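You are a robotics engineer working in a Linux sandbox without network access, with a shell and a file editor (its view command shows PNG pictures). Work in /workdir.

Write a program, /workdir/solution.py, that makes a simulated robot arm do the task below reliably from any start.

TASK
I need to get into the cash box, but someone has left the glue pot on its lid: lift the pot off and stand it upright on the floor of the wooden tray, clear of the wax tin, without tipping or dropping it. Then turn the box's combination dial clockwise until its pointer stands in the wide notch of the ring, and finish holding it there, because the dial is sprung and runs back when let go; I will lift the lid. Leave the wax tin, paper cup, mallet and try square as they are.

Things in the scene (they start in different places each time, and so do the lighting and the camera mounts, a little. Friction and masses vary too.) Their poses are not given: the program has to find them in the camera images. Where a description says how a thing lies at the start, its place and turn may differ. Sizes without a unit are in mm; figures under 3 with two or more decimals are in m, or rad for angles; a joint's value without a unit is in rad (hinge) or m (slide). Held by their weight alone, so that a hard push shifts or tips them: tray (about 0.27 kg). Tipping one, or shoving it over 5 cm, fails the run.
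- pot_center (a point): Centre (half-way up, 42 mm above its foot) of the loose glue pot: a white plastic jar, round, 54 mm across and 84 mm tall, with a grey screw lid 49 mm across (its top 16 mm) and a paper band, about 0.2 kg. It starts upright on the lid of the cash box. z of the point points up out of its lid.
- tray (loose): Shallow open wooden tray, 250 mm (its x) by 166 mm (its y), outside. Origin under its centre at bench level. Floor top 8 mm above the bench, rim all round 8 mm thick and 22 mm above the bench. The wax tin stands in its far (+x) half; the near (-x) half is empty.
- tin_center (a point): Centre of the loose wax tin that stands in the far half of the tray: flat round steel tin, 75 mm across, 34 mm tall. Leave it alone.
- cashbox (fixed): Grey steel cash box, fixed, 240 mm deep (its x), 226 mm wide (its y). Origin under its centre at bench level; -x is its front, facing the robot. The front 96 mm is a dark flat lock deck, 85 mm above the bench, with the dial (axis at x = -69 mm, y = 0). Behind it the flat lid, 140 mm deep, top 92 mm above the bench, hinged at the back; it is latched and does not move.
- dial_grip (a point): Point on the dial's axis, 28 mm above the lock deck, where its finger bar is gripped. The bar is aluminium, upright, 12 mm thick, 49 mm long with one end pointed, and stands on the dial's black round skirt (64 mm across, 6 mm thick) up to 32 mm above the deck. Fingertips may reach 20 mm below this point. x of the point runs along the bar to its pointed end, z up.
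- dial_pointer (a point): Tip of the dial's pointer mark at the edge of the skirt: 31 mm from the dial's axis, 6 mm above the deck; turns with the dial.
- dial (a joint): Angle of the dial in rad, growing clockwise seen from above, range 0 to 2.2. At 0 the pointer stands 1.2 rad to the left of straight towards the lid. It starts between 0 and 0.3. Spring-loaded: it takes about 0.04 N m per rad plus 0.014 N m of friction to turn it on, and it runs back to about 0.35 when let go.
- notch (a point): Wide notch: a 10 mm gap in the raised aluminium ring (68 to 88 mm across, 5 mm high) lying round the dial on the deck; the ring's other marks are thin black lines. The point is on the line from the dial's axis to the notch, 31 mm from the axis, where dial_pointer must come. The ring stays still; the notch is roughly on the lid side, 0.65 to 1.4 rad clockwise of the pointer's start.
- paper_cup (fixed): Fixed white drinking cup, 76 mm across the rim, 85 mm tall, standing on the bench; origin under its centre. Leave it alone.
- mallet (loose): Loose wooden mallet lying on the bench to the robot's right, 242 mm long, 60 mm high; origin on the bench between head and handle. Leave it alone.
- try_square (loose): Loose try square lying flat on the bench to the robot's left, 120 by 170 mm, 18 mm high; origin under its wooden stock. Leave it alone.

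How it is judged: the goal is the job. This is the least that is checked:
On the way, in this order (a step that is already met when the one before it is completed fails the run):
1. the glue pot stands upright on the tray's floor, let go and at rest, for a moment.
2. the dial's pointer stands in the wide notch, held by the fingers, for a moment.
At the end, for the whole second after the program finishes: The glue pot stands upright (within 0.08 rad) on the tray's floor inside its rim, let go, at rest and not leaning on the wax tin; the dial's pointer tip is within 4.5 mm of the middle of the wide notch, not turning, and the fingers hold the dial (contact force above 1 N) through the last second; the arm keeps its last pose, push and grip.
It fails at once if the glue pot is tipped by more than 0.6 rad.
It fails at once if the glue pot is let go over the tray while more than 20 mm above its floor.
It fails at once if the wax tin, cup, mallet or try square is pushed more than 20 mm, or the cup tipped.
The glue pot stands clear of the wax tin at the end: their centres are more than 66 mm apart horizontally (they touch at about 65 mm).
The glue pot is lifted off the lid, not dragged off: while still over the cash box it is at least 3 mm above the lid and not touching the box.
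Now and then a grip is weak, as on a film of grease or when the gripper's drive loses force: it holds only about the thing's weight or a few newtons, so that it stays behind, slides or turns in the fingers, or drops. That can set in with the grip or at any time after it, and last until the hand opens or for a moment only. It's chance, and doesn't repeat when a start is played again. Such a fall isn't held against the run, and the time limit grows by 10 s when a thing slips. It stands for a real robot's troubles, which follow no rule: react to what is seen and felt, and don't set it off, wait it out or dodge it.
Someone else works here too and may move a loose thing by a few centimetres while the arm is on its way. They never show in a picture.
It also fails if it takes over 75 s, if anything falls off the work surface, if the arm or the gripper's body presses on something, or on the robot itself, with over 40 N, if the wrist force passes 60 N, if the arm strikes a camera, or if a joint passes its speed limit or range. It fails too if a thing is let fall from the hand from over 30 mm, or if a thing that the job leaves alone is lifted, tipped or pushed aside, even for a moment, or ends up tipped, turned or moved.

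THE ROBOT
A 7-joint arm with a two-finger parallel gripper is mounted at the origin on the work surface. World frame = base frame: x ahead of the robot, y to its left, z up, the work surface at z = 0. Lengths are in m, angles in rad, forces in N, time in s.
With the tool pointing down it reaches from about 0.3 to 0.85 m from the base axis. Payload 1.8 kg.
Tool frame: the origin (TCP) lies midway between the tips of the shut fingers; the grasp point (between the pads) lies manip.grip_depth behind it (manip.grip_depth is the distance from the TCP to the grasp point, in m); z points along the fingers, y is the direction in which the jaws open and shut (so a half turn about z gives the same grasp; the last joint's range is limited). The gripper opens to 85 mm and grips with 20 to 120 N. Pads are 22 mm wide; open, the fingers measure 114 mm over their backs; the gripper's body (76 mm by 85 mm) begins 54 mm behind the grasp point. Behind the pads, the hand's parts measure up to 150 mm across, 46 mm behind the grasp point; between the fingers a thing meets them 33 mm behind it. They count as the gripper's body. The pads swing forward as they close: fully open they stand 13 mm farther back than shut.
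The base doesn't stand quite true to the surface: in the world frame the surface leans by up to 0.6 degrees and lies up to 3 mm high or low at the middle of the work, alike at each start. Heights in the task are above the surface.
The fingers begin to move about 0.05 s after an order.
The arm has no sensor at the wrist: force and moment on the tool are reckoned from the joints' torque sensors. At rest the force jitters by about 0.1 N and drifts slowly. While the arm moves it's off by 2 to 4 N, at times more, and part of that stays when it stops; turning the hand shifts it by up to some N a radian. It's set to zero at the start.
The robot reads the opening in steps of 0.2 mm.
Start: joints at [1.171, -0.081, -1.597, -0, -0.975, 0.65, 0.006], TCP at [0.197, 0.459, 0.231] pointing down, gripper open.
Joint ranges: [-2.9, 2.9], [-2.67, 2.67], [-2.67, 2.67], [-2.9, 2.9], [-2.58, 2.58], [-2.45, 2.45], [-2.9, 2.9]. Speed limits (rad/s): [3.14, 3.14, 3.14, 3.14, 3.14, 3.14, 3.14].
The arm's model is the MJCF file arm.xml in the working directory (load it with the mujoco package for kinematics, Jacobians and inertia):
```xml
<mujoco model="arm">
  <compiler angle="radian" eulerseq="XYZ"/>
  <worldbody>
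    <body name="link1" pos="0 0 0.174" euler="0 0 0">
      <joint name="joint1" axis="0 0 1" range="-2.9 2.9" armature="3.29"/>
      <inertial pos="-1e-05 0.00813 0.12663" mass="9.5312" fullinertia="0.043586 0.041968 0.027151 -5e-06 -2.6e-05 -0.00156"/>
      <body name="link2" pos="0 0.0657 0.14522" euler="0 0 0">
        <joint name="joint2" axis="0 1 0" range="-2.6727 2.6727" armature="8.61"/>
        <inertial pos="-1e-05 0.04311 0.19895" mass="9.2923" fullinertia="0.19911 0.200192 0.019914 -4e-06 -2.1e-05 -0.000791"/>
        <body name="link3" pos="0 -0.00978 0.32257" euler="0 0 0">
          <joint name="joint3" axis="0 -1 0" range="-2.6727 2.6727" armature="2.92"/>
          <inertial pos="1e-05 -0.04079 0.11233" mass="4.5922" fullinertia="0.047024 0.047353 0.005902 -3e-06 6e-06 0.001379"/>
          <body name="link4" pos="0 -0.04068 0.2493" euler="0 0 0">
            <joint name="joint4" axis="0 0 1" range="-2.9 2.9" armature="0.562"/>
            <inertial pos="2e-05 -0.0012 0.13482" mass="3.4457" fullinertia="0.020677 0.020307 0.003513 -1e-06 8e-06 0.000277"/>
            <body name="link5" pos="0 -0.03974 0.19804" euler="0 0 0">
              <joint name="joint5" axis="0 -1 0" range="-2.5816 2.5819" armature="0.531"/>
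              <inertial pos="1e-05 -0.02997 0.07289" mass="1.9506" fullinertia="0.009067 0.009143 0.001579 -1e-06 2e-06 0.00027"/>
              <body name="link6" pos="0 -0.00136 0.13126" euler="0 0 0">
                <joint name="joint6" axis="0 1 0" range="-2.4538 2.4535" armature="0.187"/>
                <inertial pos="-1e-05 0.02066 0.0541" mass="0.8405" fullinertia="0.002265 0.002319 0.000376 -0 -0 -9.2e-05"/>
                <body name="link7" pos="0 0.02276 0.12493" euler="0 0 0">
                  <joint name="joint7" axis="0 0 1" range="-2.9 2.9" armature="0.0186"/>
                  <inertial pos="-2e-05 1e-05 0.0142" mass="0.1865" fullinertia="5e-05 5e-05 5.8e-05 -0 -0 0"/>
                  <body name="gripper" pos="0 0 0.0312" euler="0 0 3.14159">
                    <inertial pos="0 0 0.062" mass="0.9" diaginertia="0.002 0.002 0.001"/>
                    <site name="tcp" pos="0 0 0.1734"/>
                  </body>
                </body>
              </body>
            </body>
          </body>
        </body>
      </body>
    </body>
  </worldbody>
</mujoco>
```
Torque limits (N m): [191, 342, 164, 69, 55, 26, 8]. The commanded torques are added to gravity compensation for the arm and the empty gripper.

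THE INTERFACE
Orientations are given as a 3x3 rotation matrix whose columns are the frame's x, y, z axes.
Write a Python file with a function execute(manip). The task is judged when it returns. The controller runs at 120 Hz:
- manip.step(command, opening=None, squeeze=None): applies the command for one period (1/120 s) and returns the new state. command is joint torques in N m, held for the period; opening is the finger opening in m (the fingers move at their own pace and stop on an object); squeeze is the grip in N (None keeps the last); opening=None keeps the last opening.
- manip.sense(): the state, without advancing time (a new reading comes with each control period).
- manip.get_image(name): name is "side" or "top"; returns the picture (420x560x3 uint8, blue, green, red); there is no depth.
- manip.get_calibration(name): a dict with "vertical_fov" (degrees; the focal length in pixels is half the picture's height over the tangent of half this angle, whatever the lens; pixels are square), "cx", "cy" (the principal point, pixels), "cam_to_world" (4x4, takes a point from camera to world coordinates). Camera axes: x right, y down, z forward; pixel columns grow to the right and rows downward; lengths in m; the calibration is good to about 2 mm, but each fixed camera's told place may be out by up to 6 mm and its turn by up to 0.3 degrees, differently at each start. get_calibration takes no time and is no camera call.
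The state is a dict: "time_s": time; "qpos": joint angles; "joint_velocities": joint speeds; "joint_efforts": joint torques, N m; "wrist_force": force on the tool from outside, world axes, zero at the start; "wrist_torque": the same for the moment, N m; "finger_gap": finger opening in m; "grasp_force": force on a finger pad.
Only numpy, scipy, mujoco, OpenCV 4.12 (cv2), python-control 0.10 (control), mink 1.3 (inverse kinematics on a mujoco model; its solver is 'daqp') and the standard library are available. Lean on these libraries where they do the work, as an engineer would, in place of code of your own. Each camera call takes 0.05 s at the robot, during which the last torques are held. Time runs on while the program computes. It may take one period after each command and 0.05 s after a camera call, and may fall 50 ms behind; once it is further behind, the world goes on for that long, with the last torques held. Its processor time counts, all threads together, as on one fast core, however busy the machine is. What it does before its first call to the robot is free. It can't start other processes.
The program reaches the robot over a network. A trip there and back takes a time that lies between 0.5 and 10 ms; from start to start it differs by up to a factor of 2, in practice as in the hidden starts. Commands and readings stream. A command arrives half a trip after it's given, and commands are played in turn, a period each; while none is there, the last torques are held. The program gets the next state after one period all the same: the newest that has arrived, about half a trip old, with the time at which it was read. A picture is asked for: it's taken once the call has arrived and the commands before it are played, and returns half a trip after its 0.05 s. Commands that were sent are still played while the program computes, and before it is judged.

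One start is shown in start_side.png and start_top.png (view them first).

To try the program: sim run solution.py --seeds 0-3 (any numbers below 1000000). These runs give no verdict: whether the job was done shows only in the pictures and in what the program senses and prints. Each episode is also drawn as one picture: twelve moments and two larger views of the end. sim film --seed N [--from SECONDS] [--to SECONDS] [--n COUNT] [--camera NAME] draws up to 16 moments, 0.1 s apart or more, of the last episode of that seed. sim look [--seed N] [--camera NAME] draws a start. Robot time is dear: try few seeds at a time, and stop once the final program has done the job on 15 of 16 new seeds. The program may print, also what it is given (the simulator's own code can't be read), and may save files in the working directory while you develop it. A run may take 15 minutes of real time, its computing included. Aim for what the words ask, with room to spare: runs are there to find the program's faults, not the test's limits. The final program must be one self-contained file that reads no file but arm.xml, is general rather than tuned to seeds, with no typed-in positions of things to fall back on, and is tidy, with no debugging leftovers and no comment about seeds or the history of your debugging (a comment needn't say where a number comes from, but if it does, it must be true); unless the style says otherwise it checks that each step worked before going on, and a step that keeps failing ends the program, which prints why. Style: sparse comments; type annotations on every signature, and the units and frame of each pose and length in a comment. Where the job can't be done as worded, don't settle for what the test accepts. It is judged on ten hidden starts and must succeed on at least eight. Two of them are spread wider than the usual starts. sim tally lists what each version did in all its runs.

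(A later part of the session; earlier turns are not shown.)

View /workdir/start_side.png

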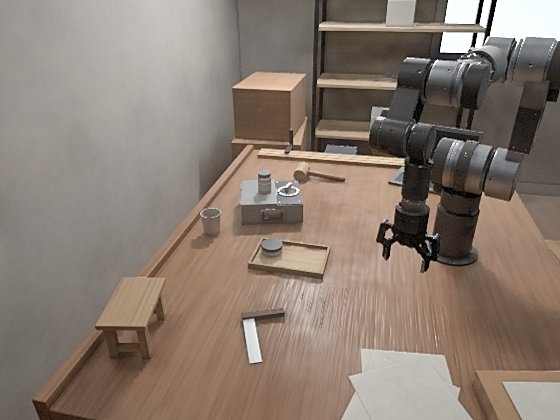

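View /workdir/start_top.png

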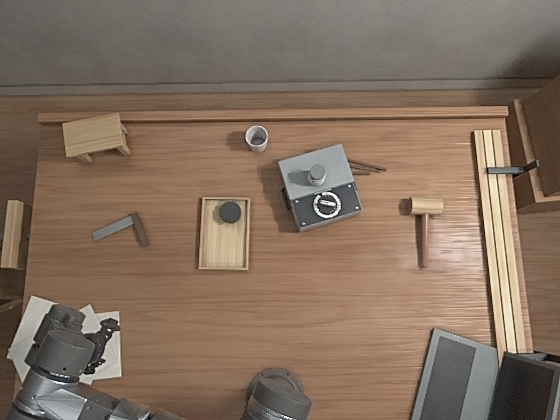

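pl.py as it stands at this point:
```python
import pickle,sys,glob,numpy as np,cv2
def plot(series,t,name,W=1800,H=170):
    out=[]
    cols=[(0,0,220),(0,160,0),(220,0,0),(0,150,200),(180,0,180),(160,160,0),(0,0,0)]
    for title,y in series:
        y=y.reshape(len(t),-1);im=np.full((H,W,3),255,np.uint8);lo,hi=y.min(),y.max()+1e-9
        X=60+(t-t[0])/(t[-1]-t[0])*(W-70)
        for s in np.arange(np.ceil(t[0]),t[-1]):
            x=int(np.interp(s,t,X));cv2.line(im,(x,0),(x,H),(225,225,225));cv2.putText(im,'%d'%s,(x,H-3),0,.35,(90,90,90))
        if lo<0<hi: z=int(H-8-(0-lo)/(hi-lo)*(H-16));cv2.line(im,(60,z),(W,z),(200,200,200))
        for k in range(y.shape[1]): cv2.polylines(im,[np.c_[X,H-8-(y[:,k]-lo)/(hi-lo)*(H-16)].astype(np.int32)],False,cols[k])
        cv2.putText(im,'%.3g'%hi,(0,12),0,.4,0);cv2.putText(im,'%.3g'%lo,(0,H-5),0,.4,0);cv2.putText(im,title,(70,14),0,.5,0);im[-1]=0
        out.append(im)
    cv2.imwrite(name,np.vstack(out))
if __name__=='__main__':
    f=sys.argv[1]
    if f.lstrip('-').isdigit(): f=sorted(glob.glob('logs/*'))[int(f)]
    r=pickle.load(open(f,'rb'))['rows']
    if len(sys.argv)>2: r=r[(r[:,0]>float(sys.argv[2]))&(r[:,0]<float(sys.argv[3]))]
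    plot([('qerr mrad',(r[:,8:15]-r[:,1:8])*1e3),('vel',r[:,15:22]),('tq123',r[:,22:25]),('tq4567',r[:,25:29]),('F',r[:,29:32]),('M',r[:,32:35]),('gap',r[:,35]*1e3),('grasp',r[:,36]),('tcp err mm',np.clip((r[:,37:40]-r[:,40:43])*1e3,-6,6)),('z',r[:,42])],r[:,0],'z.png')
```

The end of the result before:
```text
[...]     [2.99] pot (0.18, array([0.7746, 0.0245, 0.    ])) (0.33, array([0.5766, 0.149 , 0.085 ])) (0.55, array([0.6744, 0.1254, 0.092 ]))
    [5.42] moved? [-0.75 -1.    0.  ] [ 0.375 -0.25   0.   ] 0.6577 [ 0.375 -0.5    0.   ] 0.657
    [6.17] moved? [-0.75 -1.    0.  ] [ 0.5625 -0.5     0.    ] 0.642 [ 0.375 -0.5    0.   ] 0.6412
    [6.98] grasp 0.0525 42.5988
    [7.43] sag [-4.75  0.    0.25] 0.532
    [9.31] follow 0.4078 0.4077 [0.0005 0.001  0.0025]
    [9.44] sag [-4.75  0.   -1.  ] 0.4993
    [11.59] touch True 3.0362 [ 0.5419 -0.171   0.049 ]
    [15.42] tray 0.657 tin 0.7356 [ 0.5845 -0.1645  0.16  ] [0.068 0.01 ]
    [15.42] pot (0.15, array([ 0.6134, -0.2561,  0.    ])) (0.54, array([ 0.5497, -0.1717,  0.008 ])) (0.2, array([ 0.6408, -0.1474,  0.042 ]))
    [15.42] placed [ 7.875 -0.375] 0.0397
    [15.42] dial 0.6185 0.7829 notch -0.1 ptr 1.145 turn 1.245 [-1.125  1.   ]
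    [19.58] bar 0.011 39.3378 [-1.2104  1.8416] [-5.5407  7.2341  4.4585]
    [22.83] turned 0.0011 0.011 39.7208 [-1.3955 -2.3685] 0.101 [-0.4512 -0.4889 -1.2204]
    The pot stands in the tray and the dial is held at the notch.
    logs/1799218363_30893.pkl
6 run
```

```bash
cd /workdir; python - <<'E'
import pickle,numpy as np
np.set_printoptions(precision=2,suppress=True,linewidth=200)
for f,ts in(('logs/1799218356_32361.pkl',[(7.2,7.95),(14.95,15.6),(22.7,23.3)]),('logs/1799218350_31323.pkl',[(7.7,8.9)])):
    r=pickle.load(open(f,'rb'))['rows']
    for a,b in ts:
        s=r[(r[:,0]>a)&(r[:,0]<b)][::4]
        print(np.c_[s[:,0],s[:,35]*1e3,s[:,36],s[:,29:32],s[:,42]*1e3])
E
python pl.py logs/1799218365_34927.pkl
```

View /workdir/z.png

```text
[[  7.21  64.97   0.     0.38   0.58   0.5  131.34]
 [  7.24  63.19   0.     0.35   0.51   0.42 131.28]
 [  7.28  61.59   0.     0.32   0.48   0.75 131.3 ]
 [  7.31  59.99   0.06  -0.38   0.25   0.96 131.3 ]
 [  7.34  58.38   0.28  -0.88   0.73   1.02 131.19]
 [  7.38  56.78   0.29  -0.18   0.82   1.05 130.99]
 [  7.41  55.     0.31  -0.18   0.8    1.17 130.76]
 [  7.44  53.4    0.33  -0.37   0.82   1.09 130.61]
 [  7.47  52.33  41.99  -0.23   0.99  -1.24 130.87]
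 [  7.51  52.33  43.3    0.74   0.77   2.54 130.97]
 [  7.54  52.33  43.05   0.47   0.82   1.62 130.94]
 [  7.58  52.33  43.06   0.48   0.91   1.89 130.93]
 [  7.61  52.33  43.11   0.52   0.93   2.78 130.93]
 [  7.64  52.33  43.3    0.56   0.86   3.57 130.92]
 [  7.67  52.33  43.35   0.61   0.75   3.88 130.92]
 [  7.71  52.87  20.96   0.68   0.79   0.5  130.89]
 [  7.74  53.04   9.37   0.92   1.09   1.2  130.53]
 [  7.78  53.04   8.02   0.63   1.4    0.8  130.19]
 [  7.81  53.04   7.83   0.51   1.29  -0.31 130.1 ]
 [  7.84  53.04   7.72   0.22   1.21  -0.47 130.14]
 [  7.88  53.4    0.11   0.     0.83   0.42 130.46]
 [  7.91  54.82   0.     0.4    0.83   0.52 130.74]
 [  7.94  56.07   0.     0.17   0.68   0.58 130.53]]
[[ 14.96  62.83   0.     0.83   1.02   0.13 131.32]
 [ 14.99  61.23   0.51   0.23   0.88   1.56 131.34]
 [ 15.03  59.63   0.21  -0.54   0.88   0.85 131.32]
 [ 15.06  57.85   0.3    0.06   1.08   1.11 131.16]
 [ 15.09  56.25   0.28  -0.3    1.16   0.94 130.9 ]
 [ 15.12  54.65   0.32  -0.73   0.96   0.95 130.64]
 [ 15.16  53.04   7.79  -0.2    0.98   9.12 130.55]
 [ 15.19  52.33  42.66   0.04   0.86  -1.16 130.89]
 [ 15.22  52.33  43.39   0.61   0.65   3.71 130.89]
 [ 15.26  52.33  43.02   0.57   0.85   1.53 130.9 ]
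 [ 15.29  52.33  43.02   0.53   0.86   1.76 130.89]
 [ 15.32  52.33  43.05   0.54   0.99   2.18 130.88]
 [ 15.36  52.33  43.2    0.59   0.93   3.1  130.88]
 [ 15.39  52.33  43.23   0.74   0.88   3.52 130.88]
 [ 15.43  52.51  33.84   0.91   0.94  -0.36 130.88]
 [ 15.46  53.04   9.72   0.63   1.11   1.7  130.61]
 [ 15.49  53.04   7.31   0.64   1.38   1.72 130.28]
 [ 15.53  53.22   6.43   0.39   1.46   1.26 130.13]
 [ 15.56  53.22   6.24   0.08   1.44   0.63 130.16]
 [ 15.59  53.93   0.    -0.21   1.25   1.47 130.63]]
[[ 22.71  61.23   0.     0.51   0.11   0.71 131.32]
 [ 22.74  59.63   0.11  -0.77  -0.25   1.24 131.27]
 [ 22.77  57.85   0.33  -0.27  -0.26   1.44 131.13]
 [ 22.81  56.25   0.28  -0.07  -0.07   1.39 130.91]
 [ 22.84  54.65   0.3   -0.24  -0.02   1.17 130.7 ]
 [ 22.88  53.04   7.81   0.16  -0.11   9.94 130.62]
 [ 22.91  52.33  42.66   0.58   0.08  -0.68 130.95]
 [ 22.94  52.33  43.35   1.06  -0.18   4.09 130.94]
 [ 22.98  52.33  43.05   0.95   0.04   2.76 130.95]
 [ 23.01  52.33  43.07   0.9    0.19   3.08 130.95]
 [ 23.04  52.33  43.2    0.98   0.18   3.93 130.94]
 [ 23.07  52.33  43.25   1.01   0.05   4.34 130.94]
 [ 23.11  52.33  43.31   1.    -0.05   4.78 130.94]
 [ 23.14  52.33  43.34   1.03   0.08   5.09 130.93]
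 [ 23.18  52.33  43.37   1.07   0.1    5.14 130.93]
 [ 23.21  52.33  43.38   1.07   0.07   5.22 130.93]
 [ 23.24  52.33  43.46   0.85   0.09   5.87 130.93]
 [ 23.27  52.33  43.48   0.85   0.1    5.71 130.93]]
[[  7.71  59.63   0.34   3.32  -0.52   1.03 131.13]
 [  7.74  57.85   0.31   3.63  -0.51   0.8  131.16]
 [  7.78  56.25   0.32   3.49  -0.47   0.67 131.16]
 [  7.81  54.65   0.33   3.61  -0.36   0.72 131.12]
 [  7.84  53.22  20.48   3.23   0.44   4.64 131.16]
 [  7.88  52.51  41.79   4.59  -0.12   1.84 131.55]
 [  7.91  52.51  42.12   4.13   0.13   6.12 131.5 ]
 [  7.94  52.51  42.14   4.15   0.17   7.09 131.5 ]
 [  7.97  52.51  42.23   4.15   0.32   7.89 131.49]
 [  8.01  52.51  42.38   4.52   0.05   3.72 131.48]
 [  8.04  52.51  43.16   4.92  -0.11   4.61 131.14]
 [  8.07  52.87  34.14   5.59  -0.19   0.09 130.68]
 [  8.11  53.4   18.19   5.3   -0.13   1.44 130.23]
 [  8.14  53.58  14.81   5.35  -0.14   0.98 130.01]
 [  8.18  53.58  14.14   4.93  -0.02  -0.95 130.02]
 [  8.21  53.58  13.38   5.25   0.23   0.45 129.97]
 [  8.24  53.58  13.34   5.73   0.18  -0.06 129.98]
 [  8.28  53.58  13.21   5.04   0.22  -1.69 130.01]
 [  8.31  53.58  12.97   4.61   0.36  -2.52 130.35]
 [  8.34  53.58  12.06   4.02   0.72  -3.29 131.8 ]
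 [  8.38  52.33  44.43   3.28   0.98  -1.44 134.72]
 [  8.41  52.33  43.29   4.56   0.5   -0.29 137.27]
 [  8.44  52.33  43.31   5.52   0.52  -0.59 138.04]
 [  8.47  52.33  43.3    4.43   0.44  -1.64 137.1 ]
 [  8.51  52.33  43.3    3.83   0.95  -2.6  135.55]
 [  8.54  52.33  44.     3.39   1.17   3.7  134.47]
 [  8.57  52.33  43.3    4.17   0.08  -2.7  134.79]
 [  8.61  52.33  43.31   4.42  -0.1   -1.87 135.71]
 [  8.64  52.33  43.32   4.56  -0.62  -1.32 136.4 ]
 [  8.68  52.33  43.32   4.5   -0.39  -1.4  136.4 ]
 [  8.71  52.33  43.32   4.21  -0.33  -1.46 135.74]
 [  8.74  52.33  44.45   3.33  -0.74   4.98 134.7 ]
 [  8.78  52.33  43.3    3.64  -0.72  -1.58 134.48]
 [  8.81  52.33  43.32   3.83  -0.95  -1.28 134.53]
 [  8.84  53.04  24.14   3.9   -1.26  -1.62 134.47]
 [  8.88  54.11   0.74   3.9   -0.88  -1.26 134.32]]
```

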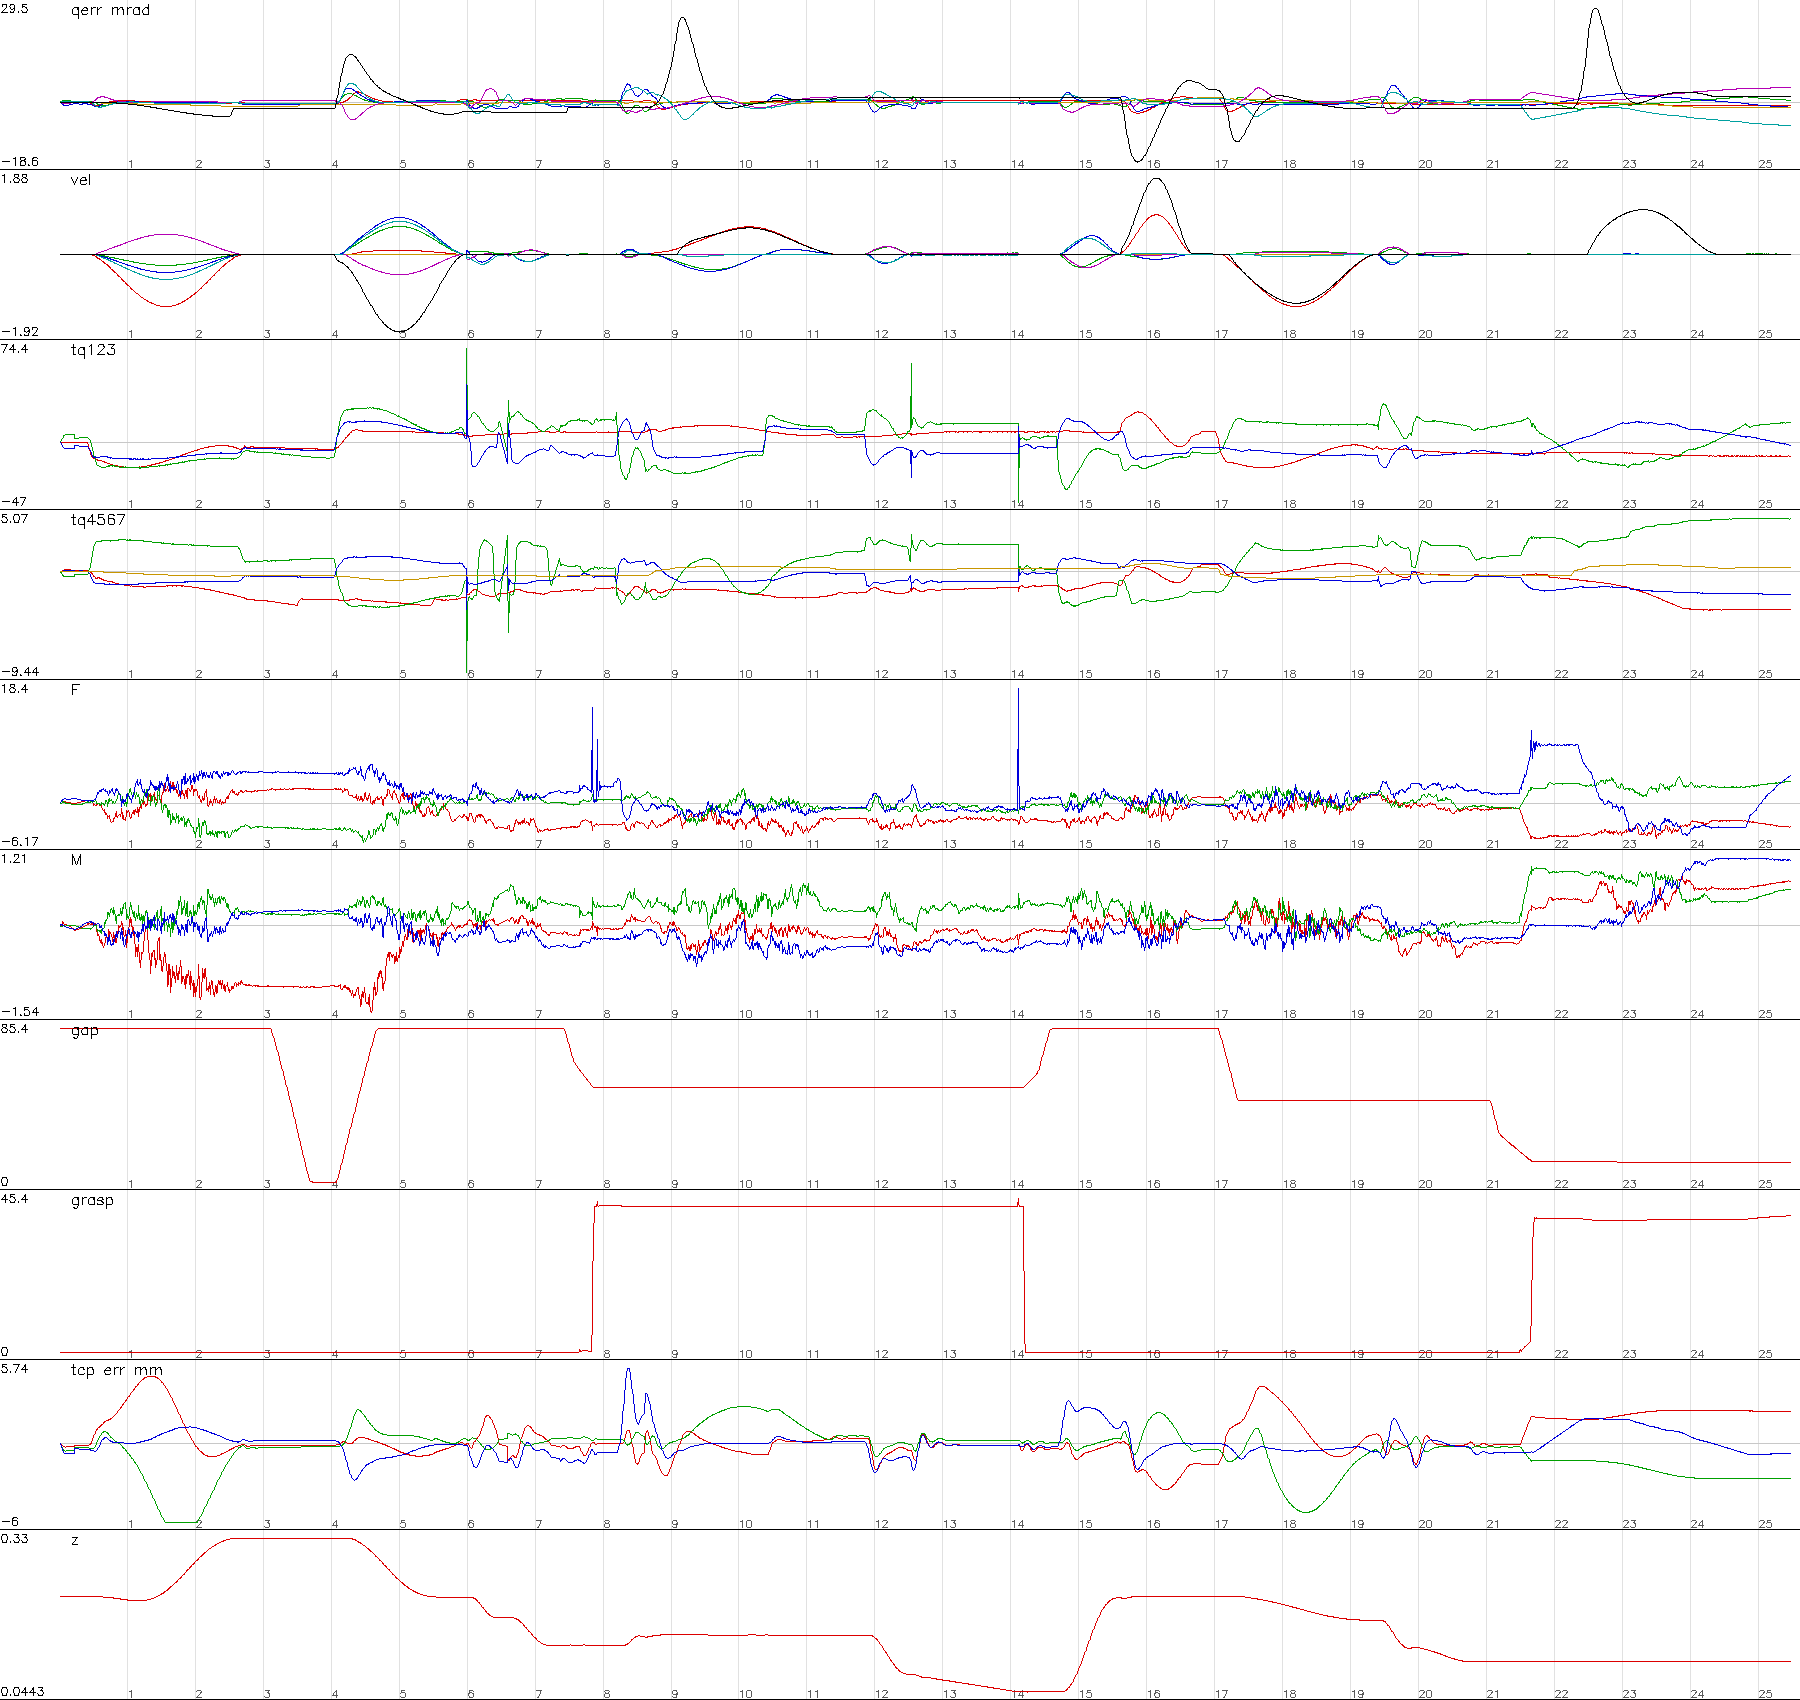

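```bash
cd /workdir; cat > an.py <<'E'
import dev
from dev import *
import glob
dev.DBG=lambda *a:None
np.set_printoptions(precision=1)
st=np.array([.0015,.0015,0])
for f in sorted(glob.glob('logs/*')):
    L=pickle.load(open(f,'rb'));r=L['rows'];I=L['img']
    def V(i):
        c=Camera(L['cal'][i[1]]);c.matrix=[j for j in I if j[1]==i[1]][-1][5];return View(c,i[2])
    k=np.argmin(np.where(r[:,35]>.04,r[:,42],1));p=r[k,40:43]*[1,1,0]+[0,0,FLOOR_Z]
    top,side=[V(i) for i in I if i[0]>r[k,0]][:2]
    g=p+grid(span(.015,.003),span(.015,.003),[0.])
    o=[match_pot(v,g,st) for v in([top],[side],[top,side])]
    sc=view=top.edge_score(arc(CAP_RADIUS,POT_HEIGHT,24),at_height(p+grid(span(.015,.0005),span(.015,.0005),[0.]),0));cap=grid(span(.015,.0005),span(.015,.0005))[sc.argmax()]
    F=np.linalg.norm(r[:,29:32],axis=1)
    t0=V(I[0]);box=find_box(t0);tr=find_tray(t0)
    zb=refine(lambda q:t0.edge_score(BOX_OUTLINE,q),np.insert(box,2,0),np.array([.001,.001,.01,0]))[0][2]
    zt=refine(lambda q:rim_score([t0],q),np.insert(tr.pose,2,0),np.array([.001,.001,.01,0]))[0][2]
    print(f[-9:],(p[:2]*1e3).round(),*[((a-p)[:2]*1e3,round(s,2)) for a,s in o],cap*1e3,round(sc.max(),2),'F',F.max().round(),r[F.argmax(),0],'z',round(zb*1e3),round(zt*1e3))
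E
python an.py | sed 's/array//g'
```

```text
31217.pkl [ 514. -215.] (([5.6, 1.1]), 0.4) (([  8.2, -11.6]), 0.39) (([ 6.4, -0.8]), 0.33) [5. 2.] 0.53 F 23.0 19.3083 z -17 9
32962.pkl [556. 178.] (([2.6, 1.9]), 0.41) (([0. , 7.1]), 0.67) (([0. , 5.3]), 0.53) [3.5 0.5] 0.53 F 15.0 7.8333 z -8 2
33664.pkl [ 533. -161.] (([5.6, 2.3]), 0.46) (([ 5.3, -5.6]), 0.52) (([5.6, 1.9]), 0.46) [5.5 4. ] 0.55 F 11.0 11.55 z -1 16
32210.pkl [ 475. -274.] (([3.7, 3.7]), 0.42) (([10.9, -7.5]), 0.59) (([10.9, -7.5]), 0.38) [2.5 3.5] 0.57 F 17.0 21.0833 z -2 5
31323.pkl [597. 123.] (([4.5, 1.5]), 0.49) (([-1.5,  8.3]), 0.57) (([1.1, 4.9]), 0.47) [4.5 0.5] 0.57 F 24.0 29.5833 z -1 0
32361.pkl [576. 181.] (([2.3, 6.4]), 0.5) (([1.1, 7.9]), 0.63) (([1.5, 6.8]), 0.56) [1.5 5. ] 0.6 F 21.0 35.5333 z -4 1
30893.pkl [ 542. -171.] (([ 8.2, -0.4]), 0.5) (([ 7.5, -3. ]), 0.61) (([ 7.9, -0.8]), 0.54) [3.  3.5] 0.6 F 14.0 19.1 z 6 17
34927.pkl [436. 294.] (([ 1.1, -4.5]), 0.49) (([-1.1,  0. ]), 0.49) (([ 1.1, -4.1]), 0.46) [-1.5 -5.5] 0.5 F 19.0 14.1083 z 2 2
```

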